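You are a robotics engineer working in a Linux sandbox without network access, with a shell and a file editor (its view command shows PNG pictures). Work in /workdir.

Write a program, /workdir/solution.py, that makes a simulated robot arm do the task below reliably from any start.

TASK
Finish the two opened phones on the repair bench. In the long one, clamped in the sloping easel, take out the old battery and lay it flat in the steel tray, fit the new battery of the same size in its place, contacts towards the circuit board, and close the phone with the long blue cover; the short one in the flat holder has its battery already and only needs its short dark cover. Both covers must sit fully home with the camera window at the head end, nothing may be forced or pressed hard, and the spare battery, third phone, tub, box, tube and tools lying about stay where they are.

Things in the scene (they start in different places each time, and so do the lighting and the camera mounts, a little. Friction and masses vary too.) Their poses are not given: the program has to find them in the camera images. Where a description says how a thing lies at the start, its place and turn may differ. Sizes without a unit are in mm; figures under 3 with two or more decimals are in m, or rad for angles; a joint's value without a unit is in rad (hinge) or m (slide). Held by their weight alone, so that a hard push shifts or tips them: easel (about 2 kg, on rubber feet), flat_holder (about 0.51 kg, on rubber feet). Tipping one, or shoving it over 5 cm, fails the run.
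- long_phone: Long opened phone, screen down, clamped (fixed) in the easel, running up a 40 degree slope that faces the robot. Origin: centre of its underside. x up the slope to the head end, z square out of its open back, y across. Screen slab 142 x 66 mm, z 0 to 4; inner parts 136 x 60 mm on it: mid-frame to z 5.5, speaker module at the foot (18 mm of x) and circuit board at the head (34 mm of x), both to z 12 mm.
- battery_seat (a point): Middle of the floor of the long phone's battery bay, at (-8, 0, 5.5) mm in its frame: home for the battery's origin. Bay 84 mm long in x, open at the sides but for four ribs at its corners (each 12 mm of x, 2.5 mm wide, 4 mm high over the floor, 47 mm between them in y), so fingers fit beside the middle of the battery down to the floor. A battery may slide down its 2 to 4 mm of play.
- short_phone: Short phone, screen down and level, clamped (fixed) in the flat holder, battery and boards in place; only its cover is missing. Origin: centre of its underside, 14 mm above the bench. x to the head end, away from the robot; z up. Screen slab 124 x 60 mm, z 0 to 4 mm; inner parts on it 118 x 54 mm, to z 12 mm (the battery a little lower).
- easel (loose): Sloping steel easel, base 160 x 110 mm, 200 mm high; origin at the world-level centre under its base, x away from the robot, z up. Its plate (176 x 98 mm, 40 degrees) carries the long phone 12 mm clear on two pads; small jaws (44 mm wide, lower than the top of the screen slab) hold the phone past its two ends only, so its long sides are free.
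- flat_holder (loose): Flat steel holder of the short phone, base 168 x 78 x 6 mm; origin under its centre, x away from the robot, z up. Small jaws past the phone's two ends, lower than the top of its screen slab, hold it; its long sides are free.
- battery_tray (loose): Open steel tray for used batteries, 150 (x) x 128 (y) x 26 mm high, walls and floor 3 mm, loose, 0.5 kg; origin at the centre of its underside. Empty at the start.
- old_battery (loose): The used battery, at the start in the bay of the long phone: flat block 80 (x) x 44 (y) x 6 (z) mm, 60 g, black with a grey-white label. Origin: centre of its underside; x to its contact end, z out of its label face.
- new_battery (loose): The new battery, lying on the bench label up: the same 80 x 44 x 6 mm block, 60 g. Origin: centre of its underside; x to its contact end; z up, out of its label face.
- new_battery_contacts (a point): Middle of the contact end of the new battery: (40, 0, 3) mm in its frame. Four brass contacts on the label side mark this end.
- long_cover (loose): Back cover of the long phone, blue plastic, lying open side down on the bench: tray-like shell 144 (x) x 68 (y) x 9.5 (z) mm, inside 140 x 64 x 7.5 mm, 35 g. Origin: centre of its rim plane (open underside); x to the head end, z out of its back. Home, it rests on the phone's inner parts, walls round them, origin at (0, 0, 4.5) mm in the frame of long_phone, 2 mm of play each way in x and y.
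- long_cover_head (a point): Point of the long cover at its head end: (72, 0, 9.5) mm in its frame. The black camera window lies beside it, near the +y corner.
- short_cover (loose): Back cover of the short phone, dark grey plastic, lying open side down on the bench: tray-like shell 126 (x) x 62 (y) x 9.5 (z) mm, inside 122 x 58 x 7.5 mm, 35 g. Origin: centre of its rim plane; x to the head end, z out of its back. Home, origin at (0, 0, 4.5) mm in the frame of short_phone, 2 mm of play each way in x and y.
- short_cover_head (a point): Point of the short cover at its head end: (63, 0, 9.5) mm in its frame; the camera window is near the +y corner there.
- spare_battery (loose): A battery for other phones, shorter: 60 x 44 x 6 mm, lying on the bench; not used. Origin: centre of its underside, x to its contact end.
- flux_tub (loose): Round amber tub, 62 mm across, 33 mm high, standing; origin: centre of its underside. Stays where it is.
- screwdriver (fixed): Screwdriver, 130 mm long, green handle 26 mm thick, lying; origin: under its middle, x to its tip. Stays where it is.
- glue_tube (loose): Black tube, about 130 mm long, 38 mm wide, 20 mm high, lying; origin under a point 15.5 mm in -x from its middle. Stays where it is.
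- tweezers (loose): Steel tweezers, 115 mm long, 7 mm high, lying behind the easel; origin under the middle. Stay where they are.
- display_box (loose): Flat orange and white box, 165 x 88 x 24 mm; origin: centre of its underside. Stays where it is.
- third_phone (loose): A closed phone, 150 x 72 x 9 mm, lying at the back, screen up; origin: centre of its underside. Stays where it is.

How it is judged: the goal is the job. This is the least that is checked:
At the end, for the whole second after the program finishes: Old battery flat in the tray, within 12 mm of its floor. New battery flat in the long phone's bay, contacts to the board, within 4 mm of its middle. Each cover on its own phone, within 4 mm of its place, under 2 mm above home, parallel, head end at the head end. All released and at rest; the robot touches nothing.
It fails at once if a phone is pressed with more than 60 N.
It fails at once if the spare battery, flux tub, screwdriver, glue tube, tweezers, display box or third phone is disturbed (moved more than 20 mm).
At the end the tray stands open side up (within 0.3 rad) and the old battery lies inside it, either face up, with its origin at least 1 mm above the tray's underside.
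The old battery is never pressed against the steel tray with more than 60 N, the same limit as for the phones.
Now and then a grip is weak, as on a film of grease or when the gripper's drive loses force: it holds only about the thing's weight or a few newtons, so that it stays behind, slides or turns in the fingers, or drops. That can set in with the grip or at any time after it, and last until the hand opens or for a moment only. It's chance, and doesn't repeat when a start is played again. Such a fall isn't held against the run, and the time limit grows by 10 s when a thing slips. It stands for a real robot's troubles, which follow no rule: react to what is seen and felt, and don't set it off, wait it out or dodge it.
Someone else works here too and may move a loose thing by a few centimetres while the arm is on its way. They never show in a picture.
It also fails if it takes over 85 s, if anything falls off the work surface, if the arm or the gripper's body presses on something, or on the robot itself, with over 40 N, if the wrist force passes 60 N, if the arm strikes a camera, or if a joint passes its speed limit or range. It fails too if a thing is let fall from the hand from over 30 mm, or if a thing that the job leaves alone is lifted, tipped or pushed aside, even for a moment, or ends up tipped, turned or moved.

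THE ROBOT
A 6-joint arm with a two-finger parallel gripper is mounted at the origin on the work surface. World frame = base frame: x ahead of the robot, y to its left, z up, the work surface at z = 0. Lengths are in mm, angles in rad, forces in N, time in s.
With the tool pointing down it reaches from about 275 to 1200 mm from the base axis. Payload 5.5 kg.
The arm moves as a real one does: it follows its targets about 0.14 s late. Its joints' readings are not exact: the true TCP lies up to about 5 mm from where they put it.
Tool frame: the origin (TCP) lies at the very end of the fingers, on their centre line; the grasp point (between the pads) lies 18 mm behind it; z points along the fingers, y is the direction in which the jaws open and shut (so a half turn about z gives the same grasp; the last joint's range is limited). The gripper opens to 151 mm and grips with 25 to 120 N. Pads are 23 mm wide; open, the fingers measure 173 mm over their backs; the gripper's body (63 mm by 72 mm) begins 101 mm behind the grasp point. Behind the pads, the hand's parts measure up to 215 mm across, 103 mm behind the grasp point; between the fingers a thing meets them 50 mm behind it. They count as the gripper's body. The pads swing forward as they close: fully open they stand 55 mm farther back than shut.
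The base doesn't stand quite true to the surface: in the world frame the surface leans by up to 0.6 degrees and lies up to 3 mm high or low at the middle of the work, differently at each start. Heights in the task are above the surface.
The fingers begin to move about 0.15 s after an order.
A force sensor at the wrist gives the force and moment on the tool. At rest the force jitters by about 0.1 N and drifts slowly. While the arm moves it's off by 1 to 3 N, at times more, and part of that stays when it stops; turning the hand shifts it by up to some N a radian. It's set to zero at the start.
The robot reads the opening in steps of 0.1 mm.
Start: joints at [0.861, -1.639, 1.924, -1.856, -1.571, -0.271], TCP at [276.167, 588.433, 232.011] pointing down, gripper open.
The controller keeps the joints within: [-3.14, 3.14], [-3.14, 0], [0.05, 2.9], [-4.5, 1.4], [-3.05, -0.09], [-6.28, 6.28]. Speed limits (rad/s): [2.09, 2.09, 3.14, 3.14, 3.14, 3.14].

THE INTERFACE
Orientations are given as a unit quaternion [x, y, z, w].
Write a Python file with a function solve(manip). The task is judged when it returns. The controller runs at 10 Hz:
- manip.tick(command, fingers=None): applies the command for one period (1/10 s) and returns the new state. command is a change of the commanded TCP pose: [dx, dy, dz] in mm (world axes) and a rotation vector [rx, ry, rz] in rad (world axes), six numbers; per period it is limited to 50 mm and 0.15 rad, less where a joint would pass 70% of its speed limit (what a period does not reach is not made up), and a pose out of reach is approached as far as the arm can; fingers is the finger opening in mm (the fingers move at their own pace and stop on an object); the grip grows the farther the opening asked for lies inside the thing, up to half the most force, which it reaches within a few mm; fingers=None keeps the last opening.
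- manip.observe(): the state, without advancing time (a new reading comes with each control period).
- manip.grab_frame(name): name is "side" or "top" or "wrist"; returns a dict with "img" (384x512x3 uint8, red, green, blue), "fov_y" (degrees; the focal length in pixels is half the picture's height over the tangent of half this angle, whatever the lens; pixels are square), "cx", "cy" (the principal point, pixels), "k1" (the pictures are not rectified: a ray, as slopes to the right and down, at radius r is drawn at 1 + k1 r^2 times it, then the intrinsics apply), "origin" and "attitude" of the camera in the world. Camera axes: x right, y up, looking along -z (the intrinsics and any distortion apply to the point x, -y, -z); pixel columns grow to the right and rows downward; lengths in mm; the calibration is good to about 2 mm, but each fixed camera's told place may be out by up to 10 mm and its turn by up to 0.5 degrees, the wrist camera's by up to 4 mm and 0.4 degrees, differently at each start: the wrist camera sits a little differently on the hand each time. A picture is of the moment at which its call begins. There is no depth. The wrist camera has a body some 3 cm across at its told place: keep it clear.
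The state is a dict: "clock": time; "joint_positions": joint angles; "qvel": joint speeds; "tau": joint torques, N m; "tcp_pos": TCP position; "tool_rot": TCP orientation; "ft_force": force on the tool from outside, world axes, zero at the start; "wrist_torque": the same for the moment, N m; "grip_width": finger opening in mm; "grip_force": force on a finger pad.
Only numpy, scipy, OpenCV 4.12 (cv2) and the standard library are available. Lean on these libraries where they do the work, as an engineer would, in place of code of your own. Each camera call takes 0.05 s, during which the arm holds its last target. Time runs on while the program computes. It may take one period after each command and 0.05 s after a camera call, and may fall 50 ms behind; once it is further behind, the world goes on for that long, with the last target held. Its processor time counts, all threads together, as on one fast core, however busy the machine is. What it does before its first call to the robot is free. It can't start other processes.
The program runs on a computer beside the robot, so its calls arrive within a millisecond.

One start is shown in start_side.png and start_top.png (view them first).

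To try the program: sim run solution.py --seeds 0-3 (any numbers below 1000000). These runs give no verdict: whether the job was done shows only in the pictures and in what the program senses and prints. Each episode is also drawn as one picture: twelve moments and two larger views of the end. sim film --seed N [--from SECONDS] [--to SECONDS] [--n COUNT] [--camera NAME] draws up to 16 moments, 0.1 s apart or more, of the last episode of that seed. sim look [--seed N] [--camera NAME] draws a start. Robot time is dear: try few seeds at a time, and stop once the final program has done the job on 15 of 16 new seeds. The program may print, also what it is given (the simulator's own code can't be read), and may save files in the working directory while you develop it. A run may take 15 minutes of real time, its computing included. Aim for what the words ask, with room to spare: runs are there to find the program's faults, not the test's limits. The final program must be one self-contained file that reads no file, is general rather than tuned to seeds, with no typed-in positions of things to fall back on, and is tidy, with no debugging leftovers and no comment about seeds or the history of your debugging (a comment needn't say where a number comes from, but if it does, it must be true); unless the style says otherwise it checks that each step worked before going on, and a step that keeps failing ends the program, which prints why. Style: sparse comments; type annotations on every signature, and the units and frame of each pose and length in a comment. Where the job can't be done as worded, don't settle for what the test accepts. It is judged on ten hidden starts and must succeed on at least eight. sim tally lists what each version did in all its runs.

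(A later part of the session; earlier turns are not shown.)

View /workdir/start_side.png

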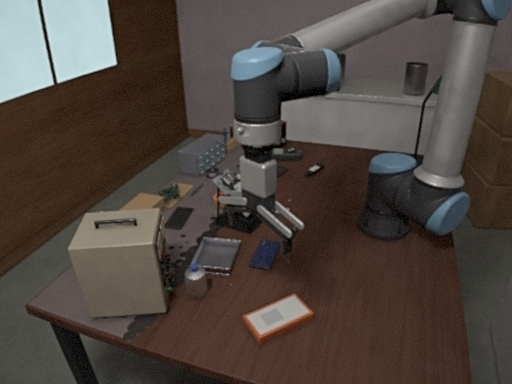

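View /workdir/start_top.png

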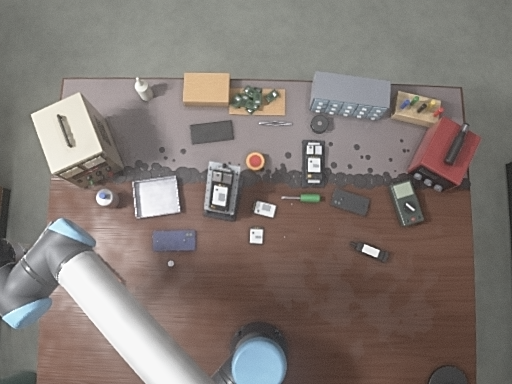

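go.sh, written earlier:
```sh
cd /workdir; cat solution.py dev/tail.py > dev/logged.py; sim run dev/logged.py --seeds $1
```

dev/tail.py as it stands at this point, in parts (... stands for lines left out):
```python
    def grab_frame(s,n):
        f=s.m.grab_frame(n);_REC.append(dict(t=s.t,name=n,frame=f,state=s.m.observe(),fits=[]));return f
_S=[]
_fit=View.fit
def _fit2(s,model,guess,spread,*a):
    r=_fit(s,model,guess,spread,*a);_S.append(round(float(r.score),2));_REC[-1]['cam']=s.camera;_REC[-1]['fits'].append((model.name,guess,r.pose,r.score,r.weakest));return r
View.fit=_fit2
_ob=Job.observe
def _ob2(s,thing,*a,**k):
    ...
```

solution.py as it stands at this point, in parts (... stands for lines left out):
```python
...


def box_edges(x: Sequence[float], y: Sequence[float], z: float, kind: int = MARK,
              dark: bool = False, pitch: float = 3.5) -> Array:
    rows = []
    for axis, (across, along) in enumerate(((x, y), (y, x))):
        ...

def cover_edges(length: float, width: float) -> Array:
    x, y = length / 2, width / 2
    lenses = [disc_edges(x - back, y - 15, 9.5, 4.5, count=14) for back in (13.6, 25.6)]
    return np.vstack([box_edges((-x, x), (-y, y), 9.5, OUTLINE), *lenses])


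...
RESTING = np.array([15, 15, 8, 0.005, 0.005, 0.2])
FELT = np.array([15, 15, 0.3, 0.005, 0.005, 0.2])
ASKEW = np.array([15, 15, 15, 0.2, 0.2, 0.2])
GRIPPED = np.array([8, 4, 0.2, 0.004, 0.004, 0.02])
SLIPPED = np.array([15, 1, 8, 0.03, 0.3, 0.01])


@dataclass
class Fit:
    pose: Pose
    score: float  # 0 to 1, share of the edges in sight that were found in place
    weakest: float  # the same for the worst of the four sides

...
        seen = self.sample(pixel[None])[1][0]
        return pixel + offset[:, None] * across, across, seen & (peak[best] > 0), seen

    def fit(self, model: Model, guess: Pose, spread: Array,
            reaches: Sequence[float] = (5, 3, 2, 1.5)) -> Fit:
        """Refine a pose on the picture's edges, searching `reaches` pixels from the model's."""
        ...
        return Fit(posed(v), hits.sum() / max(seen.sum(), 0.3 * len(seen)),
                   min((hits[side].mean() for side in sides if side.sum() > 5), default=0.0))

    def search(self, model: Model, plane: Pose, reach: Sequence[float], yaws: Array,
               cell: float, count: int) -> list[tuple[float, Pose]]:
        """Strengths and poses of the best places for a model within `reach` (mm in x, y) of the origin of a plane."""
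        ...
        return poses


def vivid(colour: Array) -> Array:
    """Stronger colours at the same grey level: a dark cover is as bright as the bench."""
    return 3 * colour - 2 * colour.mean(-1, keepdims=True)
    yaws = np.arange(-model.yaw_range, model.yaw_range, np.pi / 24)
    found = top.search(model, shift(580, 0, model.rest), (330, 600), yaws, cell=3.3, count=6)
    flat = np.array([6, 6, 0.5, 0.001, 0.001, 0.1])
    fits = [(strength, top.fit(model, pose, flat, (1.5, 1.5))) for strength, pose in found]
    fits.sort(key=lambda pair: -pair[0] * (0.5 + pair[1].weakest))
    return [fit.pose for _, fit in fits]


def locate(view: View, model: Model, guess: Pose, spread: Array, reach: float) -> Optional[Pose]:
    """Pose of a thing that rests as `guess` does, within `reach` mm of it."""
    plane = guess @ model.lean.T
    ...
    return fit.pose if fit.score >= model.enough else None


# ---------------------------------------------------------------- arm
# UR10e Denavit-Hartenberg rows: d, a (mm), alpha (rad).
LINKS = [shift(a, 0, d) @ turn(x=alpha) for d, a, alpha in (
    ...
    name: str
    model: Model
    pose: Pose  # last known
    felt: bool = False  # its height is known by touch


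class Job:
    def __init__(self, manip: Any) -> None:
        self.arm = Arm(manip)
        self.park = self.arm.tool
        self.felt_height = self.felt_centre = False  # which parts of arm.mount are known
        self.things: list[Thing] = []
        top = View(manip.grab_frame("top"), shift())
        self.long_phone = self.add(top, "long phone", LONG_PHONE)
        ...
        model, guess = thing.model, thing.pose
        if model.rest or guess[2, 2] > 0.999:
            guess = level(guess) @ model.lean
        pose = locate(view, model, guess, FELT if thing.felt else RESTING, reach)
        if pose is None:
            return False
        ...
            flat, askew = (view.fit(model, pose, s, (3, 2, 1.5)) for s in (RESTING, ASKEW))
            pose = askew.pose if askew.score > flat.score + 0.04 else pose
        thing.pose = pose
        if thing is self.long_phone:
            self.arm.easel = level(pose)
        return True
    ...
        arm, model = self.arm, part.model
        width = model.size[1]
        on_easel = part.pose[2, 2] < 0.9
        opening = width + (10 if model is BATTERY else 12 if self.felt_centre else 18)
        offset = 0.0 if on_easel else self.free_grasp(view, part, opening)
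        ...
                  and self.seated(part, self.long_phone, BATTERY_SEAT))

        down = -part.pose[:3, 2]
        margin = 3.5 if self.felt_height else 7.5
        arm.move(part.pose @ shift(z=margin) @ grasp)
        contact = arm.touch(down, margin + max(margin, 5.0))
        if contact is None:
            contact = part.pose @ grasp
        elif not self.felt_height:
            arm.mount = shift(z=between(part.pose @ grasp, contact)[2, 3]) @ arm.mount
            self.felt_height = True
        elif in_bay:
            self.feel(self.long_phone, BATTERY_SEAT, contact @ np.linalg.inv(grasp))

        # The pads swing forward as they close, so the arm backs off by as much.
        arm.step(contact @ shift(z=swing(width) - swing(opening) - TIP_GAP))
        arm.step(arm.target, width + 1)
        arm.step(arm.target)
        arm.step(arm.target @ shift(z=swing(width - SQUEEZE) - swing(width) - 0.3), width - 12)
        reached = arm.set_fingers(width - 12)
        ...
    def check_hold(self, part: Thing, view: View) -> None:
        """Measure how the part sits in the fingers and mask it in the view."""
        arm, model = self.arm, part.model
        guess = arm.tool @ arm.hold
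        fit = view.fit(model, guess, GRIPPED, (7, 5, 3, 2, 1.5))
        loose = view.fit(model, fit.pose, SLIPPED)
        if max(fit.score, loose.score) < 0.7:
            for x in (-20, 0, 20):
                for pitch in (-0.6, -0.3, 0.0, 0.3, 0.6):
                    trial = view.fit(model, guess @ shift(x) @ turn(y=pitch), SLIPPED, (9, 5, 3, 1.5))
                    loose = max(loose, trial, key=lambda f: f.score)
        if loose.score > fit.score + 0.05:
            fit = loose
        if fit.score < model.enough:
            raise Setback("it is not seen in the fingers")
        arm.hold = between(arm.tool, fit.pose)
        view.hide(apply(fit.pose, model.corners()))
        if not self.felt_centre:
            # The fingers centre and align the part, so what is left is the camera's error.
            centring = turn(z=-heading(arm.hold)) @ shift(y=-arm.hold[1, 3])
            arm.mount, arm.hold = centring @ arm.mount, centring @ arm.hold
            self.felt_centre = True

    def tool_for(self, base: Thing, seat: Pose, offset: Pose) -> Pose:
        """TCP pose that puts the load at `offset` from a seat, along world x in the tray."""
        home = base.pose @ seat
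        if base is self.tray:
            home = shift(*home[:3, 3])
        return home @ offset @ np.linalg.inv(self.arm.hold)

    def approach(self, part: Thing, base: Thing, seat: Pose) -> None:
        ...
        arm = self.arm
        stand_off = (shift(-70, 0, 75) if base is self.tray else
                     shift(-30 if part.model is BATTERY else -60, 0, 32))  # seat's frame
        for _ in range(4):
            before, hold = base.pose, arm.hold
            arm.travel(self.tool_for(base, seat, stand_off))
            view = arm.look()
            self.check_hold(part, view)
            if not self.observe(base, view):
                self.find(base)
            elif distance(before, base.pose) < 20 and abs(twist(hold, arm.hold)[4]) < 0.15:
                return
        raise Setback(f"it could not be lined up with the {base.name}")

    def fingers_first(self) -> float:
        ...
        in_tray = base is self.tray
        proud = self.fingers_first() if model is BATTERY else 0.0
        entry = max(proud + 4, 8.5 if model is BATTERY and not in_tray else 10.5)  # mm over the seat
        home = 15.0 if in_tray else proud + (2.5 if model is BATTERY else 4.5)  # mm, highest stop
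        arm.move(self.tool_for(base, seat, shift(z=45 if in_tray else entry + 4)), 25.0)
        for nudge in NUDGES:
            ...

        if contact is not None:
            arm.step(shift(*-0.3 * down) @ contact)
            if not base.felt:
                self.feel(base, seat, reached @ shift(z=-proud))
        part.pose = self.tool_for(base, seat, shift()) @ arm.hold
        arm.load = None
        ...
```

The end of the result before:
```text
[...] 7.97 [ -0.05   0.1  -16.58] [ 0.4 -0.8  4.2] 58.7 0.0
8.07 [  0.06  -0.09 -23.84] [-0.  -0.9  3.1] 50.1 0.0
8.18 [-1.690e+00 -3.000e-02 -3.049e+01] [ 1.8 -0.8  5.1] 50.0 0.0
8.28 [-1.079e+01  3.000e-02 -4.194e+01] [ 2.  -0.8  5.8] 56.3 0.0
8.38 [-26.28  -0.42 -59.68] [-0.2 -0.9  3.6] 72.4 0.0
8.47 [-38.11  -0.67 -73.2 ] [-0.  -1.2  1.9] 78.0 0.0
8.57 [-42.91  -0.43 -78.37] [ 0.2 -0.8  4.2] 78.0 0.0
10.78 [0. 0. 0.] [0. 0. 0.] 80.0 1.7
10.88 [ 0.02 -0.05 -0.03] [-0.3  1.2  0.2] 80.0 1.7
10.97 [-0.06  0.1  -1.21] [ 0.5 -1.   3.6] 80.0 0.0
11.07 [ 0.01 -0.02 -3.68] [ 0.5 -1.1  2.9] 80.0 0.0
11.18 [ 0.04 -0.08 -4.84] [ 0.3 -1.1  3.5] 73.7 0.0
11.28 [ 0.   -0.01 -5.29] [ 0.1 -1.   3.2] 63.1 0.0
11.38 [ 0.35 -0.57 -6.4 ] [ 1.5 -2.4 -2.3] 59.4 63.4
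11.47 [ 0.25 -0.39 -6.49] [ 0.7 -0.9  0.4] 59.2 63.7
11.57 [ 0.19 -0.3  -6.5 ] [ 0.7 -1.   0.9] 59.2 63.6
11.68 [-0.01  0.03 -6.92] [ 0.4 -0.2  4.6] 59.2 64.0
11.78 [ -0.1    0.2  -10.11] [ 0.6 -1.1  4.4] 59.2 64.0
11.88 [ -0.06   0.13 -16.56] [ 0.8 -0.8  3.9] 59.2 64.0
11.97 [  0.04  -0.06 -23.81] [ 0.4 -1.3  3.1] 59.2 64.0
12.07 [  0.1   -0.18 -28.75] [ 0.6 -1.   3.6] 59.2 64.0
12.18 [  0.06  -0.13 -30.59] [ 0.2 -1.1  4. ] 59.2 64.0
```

```bash
cd /workdir; python3 - <<'E'
s=open('solution.py').read()
def rep(a,b):
    global s
    assert s.count(a)==1,(a,s.count(a)); s=s.replace(a,b)
i=s.index("    def fit(self, model");j=s.index("    def search(self")
s=s[:i]+s[j:]
rep('''def vivid(''','''def fit(views: Sequence[View], model: Model, guess: Pose, spread: Array,
        reaches: Sequence[float] = (5, 3, 2, 1.5)) -> Fit:
    """Refine a pose on the pictures' edges, searching `reaches` pixels from the model's.

    Besides the pose, it estimates by how many pixels marks and each side's outline look too big.
    """
    points, kind = model.edges[:, :3], model.edges[:, 6]
    sides = model.edges[:, 3:5] @ np.array([(1, -1, 0, 0), (0, 0, 1, -1)]) > 0.99
    swell = np.c_[0.1 * (kind == MARK), 0.25 * sides * (kind == OUTLINE)[:, None]]
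    upright = guess @ model.lean.T

    def posed(v: Array) -> Pose:
        return upright @ shift(*v[:3] * spread[:3]) @ turn(*v[3:6] * spread[3:]) @ model.lean

    def miss(v: Array) -> Array:
        world = apply(posed(v), points)
        pixels = np.array([view.project(world) for view in views])
        return ((pixels - edge) * across).sum(2) + BLOOM + swell @ v[6:]

    def cost(v: Array) -> Array:
        error = miss(v)[found] / (0.2 * reach)
        return np.r_[0.6 * np.sign(error) * np.sqrt(np.log1p(error * error)), v]

    v = np.zeros(11)
    for reach in reaches:
        edge, across, found, seen = map(
            np.array, zip(*(view.find_edges(model, posed(v), reach) for view in views)))
        if found.sum() < 20:
            return Fit(guess, 0.0, 0.0)
        v = least_squares(cost, v, method="lm", max_nfev=50, ftol=1e-3).x
    hits = (found * np.exp(-0.5 * (miss(v) / np.where(kind == RIM, 1.2, 0.6)) ** 2))[-1]
    in_sight = [side for side in sides.T & seen[-1] if side.sum() > 5]
    return Fit(posed(v), hits.sum() / max(seen[-1].sum(), 0.3 * len(kind)),
               min((hits[side].mean() for side in in_sight), default=0.0))


def vivid(''')
rep("GRIPPED = np.array([8, 4, 0.2, 0.004, 0.004, 0.02])\nSLIPPED = np.array([15, 1, 8, 0.03, 0.3, 0.01])",
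"GRIPPED = np.array([8, 3, 2, 0.002, 0.005, 0.01])\nSLIPPED = np.array([15, 1, 8, 0.002, 0.3, 0.004])\nBLOOM = 0.16  # pixels by which bright faces usually look too big")
rep("    score: float  # 0 to 1, share of the edges in sight that were found in place","    score: float  # 0 to 1, share of the edges in sight that the last view shows in place")
rep("top.fit(model, pose, flat, (1.5, 1.5))","fit([top], model, pose, flat, (1.5, 1.5))")
rep("return [fit.pose for _, fit in fits]","return [result.pose for _, result in fits]")
i=s.index("def locate(");j=s.index("# ---------------------------------------------------------------- arm")
s=s[:i]+'''def best_of(*fits: Fit) -> Fit:
    return max(fits, key=lambda result: result.score)


def locate(view: View, model: Model, guess: Pose, spread: Array, reach: float) -> Fit:
    """Fit a thing that rests as `guess` does, within `reach` mm of it."""
    best = fit([view], model, guess, spread)
    if best.score < 0.45 + model.enough / 2:
        yaws = np.arange(-model.yaw_range, model.yaw_range, np.pi / 20)
        for _, pose in view.search(model, guess @ model.lean.T, (reach, reach), yaws, 2.5, 2):
            best = best_of(best, fit([view], model, pose, spread, (7, 5, 3, 2, 1.5)))
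    return best


def tilt_between(a: Pose, b: Pose) -> float:
    return float(np.arccos(min(1.0, a[:3, 2] @ b[:3, 2])))


'''+s[j:]
rep('''              dark: bool = False, pitch: float = 3.5) -> Array:''','''              dark: bool = False, pitch: float = 3.5) -> Array:''')
rep('''    return np.vstack([box_edges((-x, x), (-y, y), 9.5, OUTLINE), *lenses])''','''    return np.vstack([box_edges((-x, x), (-y, y), 9.5, OUTLINE, pitch=3), *lenses])''')
rep("count=14) for back","count=18) for back")
rep('''    felt: bool = False  # its height is known by touch
''','''    felt: bool = False  # its height is known by touch
    view: Optional[View] = None  # the wrist picture that last showed it
''')
i=s.index("        pose = locate(view, model, guess, FELT");j=s.index("        if thing is self.long_phone:")
s=s[:i]+'''        spread = FELT if thing.felt else RESTING
        best = locate(view, model, guess, spread, reach)
        if model.yaw_range == np.pi and best.score > 0.3:
            askew = fit([view], model, best.pose, ASKEW)
            if askew.score > best.score + 0.08 and tilt_between(askew.pose, best.pose) > 0.06:
                best = askew
        pose = best.pose
        if best.score < model.enough or any(
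                other is not thing and other.model is model and distance(other.pose, pose) < 30
                for other in self.things):
            return False
        if thing.view is not None and np.hypot(*between(thing.pose, pose)[:2, 3]) < 2:
            pose = fit([thing.view, view], model, pose, spread, (2, 1.5)).pose
        thing.pose, thing.view = pose, view
'''+s[j:]
rep('''        if contact is None:
            contact = part.pose @ grasp
        elif not self.felt_height:
            arm.mount = shift(z=between(part.pose @ grasp, contact)[2, 3]) @ arm.mount
            self.felt_height = True
        elif in_bay:
            self.feel(self.long_phone, BATTERY_SEAT, contact @ np.linalg.inv(grasp))
''','''        if contact is None:
            contact = part.pose @ grasp
        else:
            error = between(part.pose @ grasp, contact)[2, 3]
            if not self.touches or abs(error) < 4:
                self.touches += 1
                arm.mount = shift(z=error / self.touches) @ arm.mount
            if in_bay:
                self.feel(self.long_phone, BATTERY_SEAT, contact @ np.linalg.inv(grasp))
        for thing in self.things:
            thing.view = None
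''')
rep("margin = 3.5 if self.felt_height else 7.5","margin = 4.5 if self.touches else 8.0")
rep("        self.felt_height = self.felt_centre = False  # which parts of arm.mount are known\n","        self.touches = 0  # touches that have gone into the z of arm.mount\n        self.centred = False  # whether its y and yaw are known\n")
i=s.index("        guess = arm.tool @ arm.hold\n");j=s.index("    def tool_for(")
s=s[:i]+'''        guess = arm.tool @ arm.hold
        best = fit([view], model, guess, GRIPPED, (7, 5, 3, 2, 1.5))
        seen = between(guess, best.pose)
        if not self.centred and best.score >= model.enough:
            # The fingers centre and align the part, so what is left is the camera's error.
            centring = turn(z=heading(seen)) @ shift(y=seen[1, 3])
            view.camera = arm.tool @ centring @ between(arm.tool, view.camera)
            arm.mount, self.centred = centring @ arm.mount, True
            return self.check_hold(part, view)

        # Between the pads the part can only slide in x and z and turn about y.
        slipped = fit([view], model, guess @ shift(seen[0, 3], 0, seen[2, 3]), SLIPPED)
        if slipped.score < 0.7 and best.score < 0.7:
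            slipped = best_of(slipped, *(
                fit([view], model, guess @ shift(x) @ turn(y=pitch), SLIPPED, (9, 5, 3, 1.5))
                for x in (-20, 0, 20) for pitch in (-0.6, -0.3, 0.0, 0.3, 0.6)))
        if max(best.score, slipped.score) < model.enough:
            raise Setback("it is not seen in the fingers")
        if slipped.score > best.score + (0.08 if tilt_between(slipped.pose, guess) > 0.05 else 0.15):
            arm.hold = between(arm.tool, slipped.pose)
        else:
            sunk = seen[2, 3] if abs(seen[2, 3]) > 3.5 else 0.0
            arm.hold = arm.hold @ level(seen, sunk)
        view.hide(apply(arm.tool @ arm.hold, model.corners()))

'''+s[j:]
s=s.replace("self.felt_centre","self.centred")
rep('''        for _ in range(4):
            before, hold = base.pose, arm.hold
            arm.travel(self.tool_for(base, seat, stand_off))
''','''        aside = 0.0 if base.felt or base is self.tray else 45.0  # mm, for depth from two views
        for _ in range(5):
            before, hold = base.pose, arm.hold
            arm.travel(self.tool_for(base, seat, shift(y=aside, z=aside / 4) @ stand_off))
''')
rep('''            elif distance(before, base.pose) < 20 and abs(twist(hold, arm.hold)[4]) < 0.15:
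                return
''','''            elif not aside and distance(before, base.pose) < 30 and tilt_between(hold, arm.hold) < 0.15:
                return
            aside = 0.0
''')
rep("            if not base.felt:\n","            if in_tray or (not base.felt and abs(rise - proud) < 3):\n")
rep("(2.5 if model is BATTERY else 4.5)","(2.5 if model is BATTERY else 4.2)")
open('solution.py','w').write(s)
t=open('dev/tail.py').read()
t=t.replace("_fit=View.fit\ndef _fit2(s,model","_fit=fit\ndef _fit2(s,model").replace("View.fit=_fit2","fit=_fit2").replace("_REC[-1]['cam']=s.camera","_REC[-1]['cam']=s[-1].camera")
open('dev/tail.py','w').write(t)
E
bash dev/go.sh 0-3
```

```text
seed 0: ran (64.29 s, 2.84 s of it while the program computed)
  peaks (forces smoothed over 0.04 s; joint_speed as a share of its limit): {'wrist_N': 18.91, 'joint_speed': 0.51}
  printed:
    data/run_fcc3ab.pkl
    3.23 #1 obs short cover True [0.59, 0.91, 0.32, 0.91] [401.4, 165.6, 2.9][0.845, -0.002, 0.0] d [-10.1   3.    2.9]
    4.27 #2 obs short cover True [0.74, 0.78, 0.75] [401.4, 165.5, 3.7][0.846, -0.004, 0.002] d [-0.1 -0.   0.8]
    7.59 touch 10.55 of 16.0 F [-5.6 -1.6 14.1]
    8.99 #3 hold [0.89, 0.89] [-0.7, 0.0, 4.9][-0.0, 0.0, -0.0] 59.2 64
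    8.99 #3 hold [0.89, 0.89] [-0.7, 0.0, 4.9][-0.0, 0.0, -0.0] 59.2 64
    10.93 #4 hold [0.92, 0.92] [-1.0, 0.2, 4.9][-0.002, 0.0, -0.0] 59.2 64
    10.93 #4 obs short phone True [0.41, 0.94, 0.23] [499.9, -328.3, 12.4][-0.205, 0.001, 0.003] d [-7.8 -3.3 -1.6]
    11.85 #5 hold [0.79, 0.78] [-0.9, 0.3, 4.9][-0.004, 0.0, -0.0] 59.2 64
    11.85 #5 obs short phone True [0.93, 0.91] [500.1, -328.2, 12.8][-0.206, 0.002, 0.005] d [0.1 0.1 0.4]
    15.39 touch 10.52 of 15.5 F [-0.3  0.4  5. ]
    16.69 #6 obs short cover True [0.77, 0.79] [500.4, -328.2, 14.2][-0.203, -0.0, 0.001] d [ 0.4  0.1 -3. ]
    16.69 SEATED short cover True [0.4, 0.1, -3.0][0.003, -0.002, -0.003]
    18.29 #7 obs long phone True [0.34, 0.93, 0.15] [678.1, -19.8, 133.2][-0.187, -0.694, 0.005] d [-9.  -3.2  4. ]
    18.96 #8 obs old battery True [0.97, 0.97] [666.8, -17.9, 131.4][-0.187, -0.694, 0.005] d [-2.  -0.2  0.4]
    19.71 #9 obs old battery True [0.97, 0.97, 0.96] [666.8, -18.0, 131.4][-0.189, -0.692, 0.009] d [ 0.  -0.1  0.1]
    19.71 #9 obs long phone True [0.92, 0.91] [678.0, -19.9, 133.3][-0.187, -0.69, 0.01] d [-0.  -0.1  0.1]
    19.71 SEATED old battery True [-2.0, -0.1, 0.3][-0.001, -0.003, -0.003]
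    21.82 touch 5.22 of 9.5 F [-4.4  0.6  4. ]
    23.23 #10 hold [0.96, 0.96] [-0.2, -0.1, 1.8][0.002, 0.0, -0.0] 40.1 62
    24.77 #11 hold [0.92, 0.95] [-0.3, -0.1, 1.8][0.002, 0.0, -0.0] 40.1 62
    24.77 #11 obs tray True [0.82] [626.3, 346.7, -1.3][-0.794, 0.001, 0.003] d [-1.4 -3.8 -1.2]
    27.88 touch 7.51 of 20.5 F [-0.8 -0.3  2.8]
    29.18 #12 obs old battery True [0.9, 0.96] [626.1, 347.0, 3.1][0.0, 0.003, 0.001] d [-0.2  0.3 -1.6]
    29.18 SEATED old battery True [-0.4, 0.0, -1.6][0.794, 0.005, -0.002]
    30.83 #13 obs new battery True [0.34, 0.98, 0.27, 0.98] [511.0, 57.4, -1.5][-1.225, 0.001, 0.0] d [-2.9 -7.2 -1.5]
    31.73 #14 obs new battery True [0.97, 0.97, 0.94] [510.9, 57.4, -1.0][-1.225, 0.004, 0.0] d [ 0.  -0.1  0.5]
    33.38 touch 3.39 of 9.5 F [-3.9  0.9  9.5]
    34.6 s, new battery: it slipped out of the fingers
    35.27 #15 obs new battery True [0.96, 0.97] [511.3, 57.6, -0.6][-1.222, 0.001, -0.0] d [-0.1  0.5  0.4]
    36.02 #16 obs new battery True [0.97, 0.97, 0.92] [511.1, 57.5, -0.6][-1.222, 0.004, -0.0] d [ 0.  -0.2 -0. ]
    37.77 touch 3.79 of 9.5 F [-5.9  0.9 12.2]
    39.0 s, new battery: it slipped out of the fingers
    39.77 #17 obs new battery True [0.98, 0.98] [511.1, 57.6, -1.0][-1.211, 0.001, 0.0] d [-0.1 -0.1 -0.4]
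    40.52 #18 obs new battery True [0.98, 0.98, 0.92] [510.9, 57.4, -0.6][-1.211, 0.003, -0.001] d [ 0.1 -0.2  0.4]
    42.27 touch 3.79 of 9.5 F [-4.9  0.8 10.8]
    43.67 #19 hold [0.95, 0.96] [7.2, -0.1, 1.8][-0.002, 0.0, -0.0] 40.2 62
    45.52 #20 hold [0.94, 0.96] [7.5, -0.0, 1.8][0.001, 0.0, -0.0] 40.2 62
    45.52 #20 obs long phone True [0.93] [678.7, -20.3, 133.3][-0.188, -0.693, 0.006] d [ 0.6 -0.2 -0.1]
    48.53 touch 8.29 of 11.0 F [-13.2   2.5  12.1]
    49.83 #21 obs new battery True [0.97, 0.97] [668.0, -17.7, 130.4][-0.185, -0.693, 0.004] d [-2.3  0.6 -0.7]
    49.83 SEATED new battery True [-2.3, 0.6, -0.7][0.003, -0.0, 0.0]
    51.78 #22 obs long cover True [0.93, 0.93] [381.4, -208.2, -0.4][-1.825, 0.003, 0.001] d [ 0.6 -4.2 -0.4]
    52.63 #23 obs long cover True [0.92, 0.92, 0.87] [381.2, -208.1, -0.8][-1.825, 0.005, 0.001] d [-0.  -0.2 -0.4]
    54.63 touch 4.71 of 9.5 F [-2.6  4.5 12.9]
    56.03 #24 hold [0.94, 0.94] [-0.0, -0.3, 6.2][0.004, 0.0, -0.0] 65.4 65
    58.08 #25 hold [0.85, 0.84] [-0.1, -0.1, 6.2][0.001, 0.0, -0.0] 65.4 65
    58.08 #25 obs long phone True [0.91] [678.6, -20.4, 133.4][-0.188, -0.695, 0.007] d [-0.  -0.1  0.2]
    61.58 touch 10.21 of 13.0 F [-3.1  0.8  2.7]
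    62.88 #26 obs long cover True [0.86, 0.87] [674.1, -19.4, 135.0][-0.188, -0.696, 0.006] d [-2.5  0.2 -0.4]
    62.88 SEATED long cover True [-2.5, 0.2, -0.4][0.0, -0.001, -0.0]
    done: battery changed and both phones closed
seed 1: ran (58.88 s, 3.73 s of it while the program computed)
  peaks (forces smoothed over 0.04 s; joint_speed as a share of its limit): {'wrist_N': 17.97, 'joint_speed': 0.59}
  printed:
    data/run_678d61.pkl
    4.51 #1 obs short cover True [0.14, 0.87, 0.32, 0.87] [467.1, -326.6, -1.6][2.231, -0.003, -0.001] d [-21.6  10.5  -1.6]
    5.58 #2 obs short cover True [0.89, 0.89, 0.89] [466.9, -326.6, -0.0][2.228, -0.002, -0.001] d [0.1 0.1 1.6]
    8.88 touch 10.57 of 16.0 F [-2.4  3.9  9.9]
    10.28 #3 hold [0.88, 0.88] [0.7, -0.0, 4.9][0.0, 0.0, -0.0] 59.2 64
    10.28 #3 hold [0.88, 0.88] [0.7, -0.0, 4.9][0.0, 0.0, -0.0] 59.2 64
    13.22 #4 hold [0.75, 0.66] [0.3, 0.5, 4.9][-0.01, 0.0, -0.0] 59.2 64
    13.22 #4 obs short phone True [0.14, 0.86, 0.27] [500.4, 389.1, 10.1][0.007, 0.004, 0.001] d [  5.6 -18.2  -3.9]
    14.13 #5 hold [0.79, 0.79] [0.5, 0.8, 4.9][-0.01, 0.0, -0.0] 59.2 64
    14.13 #5 obs short phone True [0.83, 0.69] [500.6, 389.1, 10.3][0.009, 0.006, 0.002] d [0.2 0.1 0.2]
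    17.36 touch 9.16 of 15.5 F [-1.3 -0.4  6.6]
    18.66 #6 obs short cover True [0.69, 0.65, 0.45, 0.78] [500.9, 387.8, 13.6][0.018, -0.005, -0.002] d [ 0.3 -1.3 -2.5]
    18.66 SEATED short cover True [0.3, -1.3, -2.5][0.009, -0.011, -0.004]
    20.62 #7 obs long phone True [0.25, 0.82, 0.18] [640.2, 42.3, 130.9][0.149, -0.691, 0.006] d [  0.3 -18.8  -6.8]
    21.27 #8 obs old battery True [0.9, 0.9] [629.7, 40.6, 128.6][0.147, -0.69, 0.007] d [-1.8 -0.1 -0.5]
    22.12 #9 obs old battery True [0.9, 0.9, 0.87] [629.1, 40.7, 129.1][0.146, -0.687, 0.009] d [-0.1  0.1  0.8]
    22.12 #9 obs long phone True [0.74, 0.79] [640.4, 42.4, 130.6][0.149, -0.682, 0.005] d [-0.1  0.1 -0.4]
    22.12 SEATED old battery True [-1.8, -0.0, 0.5][-0.002, -0.005, 0.002]
    24.35 touch 5.66 of 9.5 F [-9.7 -0.5  8.5]
    25.75 #10 hold [0.82, 0.83] [-0.4, 0.3, 1.8][-0.001, 0.0, -0.0] 40.2 62
    27.2 #11 hold [0.91, 0.92] [-0.7, 0.3, 1.8][-0.001, 0.0, -0.0] 40.2 62
    27.2 #11 obs tray True [0.71] [623.6, -268.6, -0.1][-0.459, 0.001, -0.0] d [3.  0.1 0. ]
    32.0 touch 14.22 of 20.5 F [-0.4  0.5  2.8]
    33.3 #12 obs old battery True [0.91, 0.94] [623.5, -268.7, -2.1][0.003, 0.003, 0.0] d [-0.1 -0.  -1.3]
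    33.3 SEATED old battery True [-0.1, -0.1, -1.3][0.462, 0.002, -0.0]
    35.05 #13 obs new battery True [0.13, 0.97, 0.2, 0.97] [517.1, 168.2, -4.7][0.914, 0.0, 0.0] d [-11.4 -17.4  -4.7]
    35.95 #14 obs new battery True [0.94, 0.95, 0.93] [517.0, 168.4, -3.7][0.914, 0.002, 0.002] d [0.1 0.2 0.9]
    37.7 touch 3.8 of 9.5 F [-5.2 -1.1 12.3]
    39.1 #15 hold [0.92, 0.91] [-0.3, 0.4, 1.8][-0.002, 0.0, -0.0] 40.1 62
    40.65 #16 hold [0.84, 0.84] [-0.3, 0.4, 1.8][-0.002, 0.0, -0.0] 40.1 62
    40.65 #16 obs long phone True [0.82] [641.3, 42.5, 130.0][0.146, -0.689, 0.002] d [ 0.3 -0.  -0.4]
    43.46 touch 7.48 of 11.0 F [-10.6  -0.5   8.8]
    44.76 #17 obs new battery True [0.9, 0.91] [630.9, 40.6, 126.2][0.148, -0.688, 0.002] d [-2.6 -0.4 -1.7]
    44.76 SEATED new battery True [-2.6, -0.4, -1.7][0.001, 0.002, 0.0]
    46.71 #18 obs long cover True [0.6, 0.95, 0.39, 0.95] [340.9, 312.0, -4.1][-1.075, 0.001, 0.0] d [16.1 -1.  -4.1]
    47.85 #19 obs long cover True [0.9, 0.94, 0.87] [340.9, 312.2, -2.7][-1.073, 0.002, 0.001] d [-0.2  0.   1.4]
    49.46 touch 2.91 of 9.5 F [-4.2 -1.5 11.3]
    50.86 #20 hold [0.91, 0.94] [-0.2, 0.6, 6.2][-0.005, 0.0, -0.0] 65.4 65
    52.97 #21 hold [0.87, 0.87] [-0.6, 0.3, 6.2][-0.003, 0.0, -0.0] 65.4 65
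    52.97 #21 obs long phone True [0.72, 0.72, 0.19] [641.7, 42.6, 130.0][0.143, -0.694, 0.001] d [ 0.3  0.  -0.3]
    56.17 touch 8.38 of 13.0 F [-7.5 -0.4  6.6]
    57.47 #22 obs long cover True [0.85, 0.85] [638.2, 42.0, 128.9][0.147, -0.695, -0.003] d [-3.4 -0.1 -3.1]
    57.47 SEATED long cover True [-3.4, -0.1, -3.1][0.003, -0.0, -0.001]
    done: battery changed and both phones closed
seed 2: stopped at 32.85 s: the force at the wrist passed 60 N (32.85 s, 2.52 s of it while the program computed)
  peaks (forces smoothed over 0.04 s; joint_speed as a share of its limit): {'wrist_N': 60.56, 'joint_speed': 0.45}; upsets: ['battery_tray was moved 19 mm at 3.0 s']
  printed:
    data/run_51ec3e.pkl
    3.55 #1 obs short cover True [0.25, 0.86, 0.36, 0.86] [473.3, 253.9, -1.9][-0.87, 0.001, -0.001] d [ -7.4 -12.9  -1.9]
    4.67 #2 obs short cover True [0.83, 0.84, 0.82] [473.4, 254.1, -1.3][-0.869, -0.002, 0.001] d [-0.1  0.2  0.6]
    7.58 touch 8.64 of 16.0 F [-7.2 -1.7 14.4]
    8.98 #3 hold [0.88, 0.89] [-0.2, -0.0, 4.9][0.0, 0.0, -0.0] 59.2 64
    8.98 #3 hold [0.88, 0.89] [-0.2, -0.0, 4.9][0.0, 0.0, -0.0] 59.2 64
    11.3 #4 hold [0.71, 0.72] [-0.2, 0.2, 4.9][-0.002, 0.0, -0.0] 59.2 64
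    11.3 #4 obs short phone True [0.23, 0.93, 0.16] [582.8, -363.4, 9.3][-0.152, -0.0, 0.0] d [-15.6  -5.5  -4.7]
    12.22 #5 hold [0.73, 0.74] [-0.3, 0.3, 4.9][-0.003, 0.0, -0.0] 59.2 64
    12.22 #5 obs short phone True [0.95, 0.91] [583.1, -363.2, 9.8][-0.154, 0.002, 0.001] d [0.2 0.2 0.5]
    16.07 touch 11.78 of 15.5 F [-0.7  0.4  5.6]
    17.37 #6 obs short cover True [0.79, 0.82] [583.5, -363.5, 10.3][-0.159, -0.004, 0.002] d [ 0.4 -0.2 -2.7]
    17.37 SEATED short cover True [0.4, -0.2, -2.7][-0.004, -0.006, 0.0]
    19.17 #7 obs long phone True [0.26, 0.97, 0.12] [582.1, 42.4, 130.8][-0.169, -0.693, 0.004] d [-14.   -6.2   5. ]
    19.93 #8 obs old battery True [0.96, 0.96] [571.0, 44.0, 128.9][-0.172, -0.694, 0.005] d [-1.9 -0.3  0.2]
    20.78 #9 obs old battery True [0.94, 0.95, 0.9] [570.9, 44.3, 129.1][-0.171, -0.698, 0.006] d [0.  0.3 0.3]
    20.78 #9 obs long phone True [0.93, 0.93] [582.1, 42.5, 130.9][-0.169, -0.69, 0.007] d [-0.   0.1  0. ]
    20.78 SEATED old battery True [-1.9, -0.1, 0.4][-0.002, -0.008, -0.002]
    23.0 touch 5.67 of 9.5 F [-6.2  1.2  5.2]
    24.0 s, old battery: it slipped out of the fingers
    24.8 #10 obs old battery True [0.94, 0.95] [571.4, 42.5, 128.9][-0.171, -0.698, 0.006] d [ 0.5 -1.7 -0.8]
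    25.65 #11 obs old battery True [0.94, 0.95, 0.92] [571.5, 42.7, 128.8][-0.168, -0.701, 0.006] d [-0.   0.3 -0.1]
    25.65 #11 obs long phone True [0.94] [583.2, 42.4, 130.3][-0.169, -0.694, 0.005] d [ 0.4  0.1 -0.4]
    25.65 SEATED old battery True [-1.8, -1.6, 0.7][0.001, -0.007, 0.002]
    27.76 touch 5.21 of 9.5 F [-7.5  1.5  6.5]
    29.16 #12 hold [0.94, 0.94] [-0.3, 0.0, 1.8][-0.002, 0.0, -0.0] 40.1 62
    30.51 #13 hold [0.94, 0.95] [-0.4, 0.0, 1.8][-0.002, 0.0, -0.0] 40.1 62
    30.51 #13 obs tray True [0.92] [612.7, 323.7, -14.3][-1.194, -0.001, 0.0] d [  3.    0.  -14.2]
seed 3: ran (80.94 s, 4.29 s of it while the program computed)
  peaks (forces smoothed over 0.04 s; joint_speed as a share of its limit): {'wrist_N': 29.49, 'joint_speed': 0.62}; upsets: ['battery_tray was moved 25 mm at 2.4 s']
  printed:
    data/run_8bb3f6.pkl
    4.44 #1 obs short cover True [0.39, 0.84, 0.32, 0.85] [369.8, -279.7, -5.3][0.531, -0.002, -0.0] d [ 1.7  7.3 -5.3]
    5.58 #2 obs short cover True [0.81, 0.82, 0.78] [369.5, -279.7, -4.7][0.531, -0.009, 0.002] d [-0.3  0.2  0.6]
    8.88 touch 10.38 of 16.0 F [-7.2  9.9 22.8]
    10.28 #3 hold [0.81, 0.8] [-0.3, -0.1, 4.9][0.001, 0.0, -0.0] 59.4 64
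    10.28 #3 hold [0.81, 0.8] [-0.3, -0.1, 4.9][0.001, 0.0, -0.0] 59.4 64
    11.61 #4 hold [0.79, 0.78] [-0.4, 0.2, 4.9][-0.005, 0.0, -0.0] 59.4 64
    11.61 #4 obs short phone True [0.56, 0.94, 0.11] [544.4, -344.8, 9.8][-0.006, 0.0, -0.0] d [-3.1  6.7 -4.2]
    12.4 #5 hold [0.68, 0.69, 0.0, 0.23, 0.25, 0.44, 0.44, 0.16, 0.44, 0.64, 0.66, 0.63, 0.3, 0.53, 0.41, 0.43, 0.37] [-0.5, 0.4, 4.9][-0.006, 0.0, -0.0] 59.4 64
    12.4 #5 obs short phone True [0.94, 0.9] [544.6, -344.8, 9.8][-0.006, -0.0, 0.001] d [ 0.1 -0.   0.1]
    16.49 touch 11.45 of 15.5 F [-0.8  0.6  5.5]
    17.79 #6 obs short cover True [0.72, 0.72, 0.27, 0.74] [545.0, -345.1, 11.2][-0.003, -0.004, -0.0] d [ 0.5 -0.2 -2.2]
    17.79 SEATED short cover True [0.5, -0.2, -2.2][0.003, -0.004, -0.001]
    19.63 #7 obs long phone True [0.96] [680.0, 29.3, 132.6][0.011, -0.699, 0.005] d [-3.6  5.4 -1.3]
    20.18 #8 obs old battery True [0.96, 0.96] [668.7, 28.9, 130.2][0.01, -0.699, 0.006] d [-2.2 -0.3 -0.1]
    20.93 #9 obs old battery True [0.95, 0.95, 0.94] [668.6, 29.0, 130.3][0.01, -0.7, 0.007] d [-0.   0.1  0.2]
    20.93 #9 obs long phone True [0.94, 0.93] [679.6, 29.3, 132.9][0.011, -0.701, 0.009] d [-0.1 -0.   0.5]
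    20.93 SEATED old battery True [-2.1, -0.2, -0.4][-0.001, 0.002, -0.003]
    23.16 touch 5.6 of 9.5 F [-12.4   0.3  10.5]
    24.56 #10 hold [0.91, 0.9] [-0.2, 0.1, 1.8][0.002, 0.0, -0.0] 40.1 62
    26.11 #11 hold [0.91, 0.92] [-0.4, 0.1, 1.8][0.0, 0.0, -0.0] 40.1 62
    26.11 #11 obs tray True [0.2, 0.99, 0.54] [507.0, 373.0, -0.0][-0.49, -0.001, 0.001] d [-24.7  30.4   0. ]
    26.93 #12 hold [0.91, 0.93] [-0.4, 0.1, 1.8][0.0, 0.0, -0.0] 40.1 62
    26.93 #12 obs tray True [0.99, 0.95] [506.9, 373.2, -0.4][-0.49, 0.002, 0.006] d [-0.2  0.1 -0.4]
    31.67 touch 13.76 of 20.5 F [-0.7 -0.3  5.4]
    32.97 #13 obs old battery True [0.91, 0.94] [506.5, 373.5, -2.7][0.001, 0.003, 0.001] d [-0.4  0.3 -2. ]
    32.97 SEATED old battery True [-0.5, 0.1, -2.0][0.491, 0.004, -0.006]
    34.72 #14 obs new battery True [0.39, 0.92, 0.17, 0.93] [482.5, -67.4, -5.5][-0.018, 0.0, 0.0] d [-1.5  7.  -5.5]
    35.72 #15 obs new battery True [0.94, 0.94, 0.88] [482.4, -67.3, -4.6][-0.019, -0.001, 0.002] d [-0.1  0.1  0.9]
    37.77 touch 5.09 of 9.5 F [-8.5  2.6 18. ]
    40.37 #16 hold [0.49, 0.87] [-3.6, 0.1, -2.4][0.001, 0.505, 0.001] 39.3 63
    43.82 #17 hold [0.88, 0.88] [-3.5, -0.1, -2.5][0.007, 0.505, 0.003] 39.1 65
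    43.82 #17 obs long phone True [0.87] [681.2, 30.3, 132.0][0.011, -0.699, 0.004] d [ 0.7  0.9 -0.3]
    47.52 touch 6.48 of 11.0 F [-4.5 -0.3  3.5]
    50.73 #18 obs new battery False [0.0, 0.41, 0.29, 0.43] [671.6, 30.2, 131.1][0.011, -0.699, 0.004] d [0. 0. 0.]
    50.7 s, new battery: it is not seen lying in its place
    51.62 #19 obs new battery False [0.15, 0.33, 0.29, 0.41] [671.6, 30.2, 131.1][0.011, -0.699, 0.004] d [0. 0. 0.]
    56.53 #21 obs new battery True [0.43, 0.95, 0.14, 0.95] [524.5, 30.3, -5.5][-0.163, 0.001, 0.0] d [-2.6  6.3 -5.5]
    57.52 #22 obs new battery True [0.96, 0.96, 0.92] [524.6, 30.4, -4.3][-0.164, -0.0, 0.001] d [0.  0.1 1.2]
    59.47 touch 4.77 of 9.5 F [-3.1  0.3  7.2]
    60.87 #23 hold [0.92, 0.92] [-0.5, 0.0, 1.8][-0.001, 0.0, -0.0] 40.1 62
    62.42 #24 hold [0.9, 0.9] [-0.3, 0.1, 1.8][-0.0, 0.0, -0.0] 40.1 62
    62.42 #24 obs long phone True [0.94] [685.5, 29.5, 132.0][0.003, -0.698, 0.007] d [ 3.2 -0.8 -2.7]
    65.33 touch 7.96 of 11.0 F [-6.1  0.   5.5]
    66.62 #25 obs new battery True [0.96, 0.96] [674.6, 29.8, 128.7][0.004, -0.697, 0.006] d [-2.4  0.4 -1. ]
    66.62 SEATED new battery True [-2.4, 0.4, -1.0][0.001, 0.0, 0.0]
    68.58 #26 obs long cover True [0.89, 0.89] [501.3, 148.7, -4.9][1.68, -0.002, 0.0] d [ 5.6 -0.9 -4.9]
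    69.47 #27 obs long cover True [0.83, 0.83, 0.76] [501.0, 148.5, -4.8][1.68, -0.004, 0.002] d [-0.1  0.3  0.1]
    71.38 touch 4.15 of 9.5 F [-7.9 -0.2 15.1]
    72.78 #28 hold [0.88, 0.87] [-0.6, 0.5, 6.2][-0.009, 0.0, -0.0] 65.4 65
    74.93 #29 hold [0.86, 0.85] [-0.3, 0.2, 6.2][-0.002, 0.0, -0.0] 65.4 65
    74.93 #29 obs long phone True [0.93] [685.4, 29.5, 132.0][0.001, -0.701, 0.006] d [-0.  -0.   0.1]
    78.23 touch 9.31 of 13.0 F [-1.9  0.2  1.8]
    79.53 #30 obs long cover True [0.85, 0.87] [681.2, 29.5, 133.1][0.004, -0.703, 0.004] d [-2.5 -0.  -0.9]
    79.53 SEATED long cover True [-2.5, -0.0, -0.9][0.002, -0.003, 0.0]
    done: battery changed and both phones closed
seed 0 drawn, picture: /workdir/pics/film_13_0.png
seed 1 drawn, picture: /workdir/pics/film_13_1.png
seed 2 drawn, picture: /workdir/pics/film_13_2.png
seed 3 drawn, picture: /workdir/pics/film_13_3.png
4 run
```

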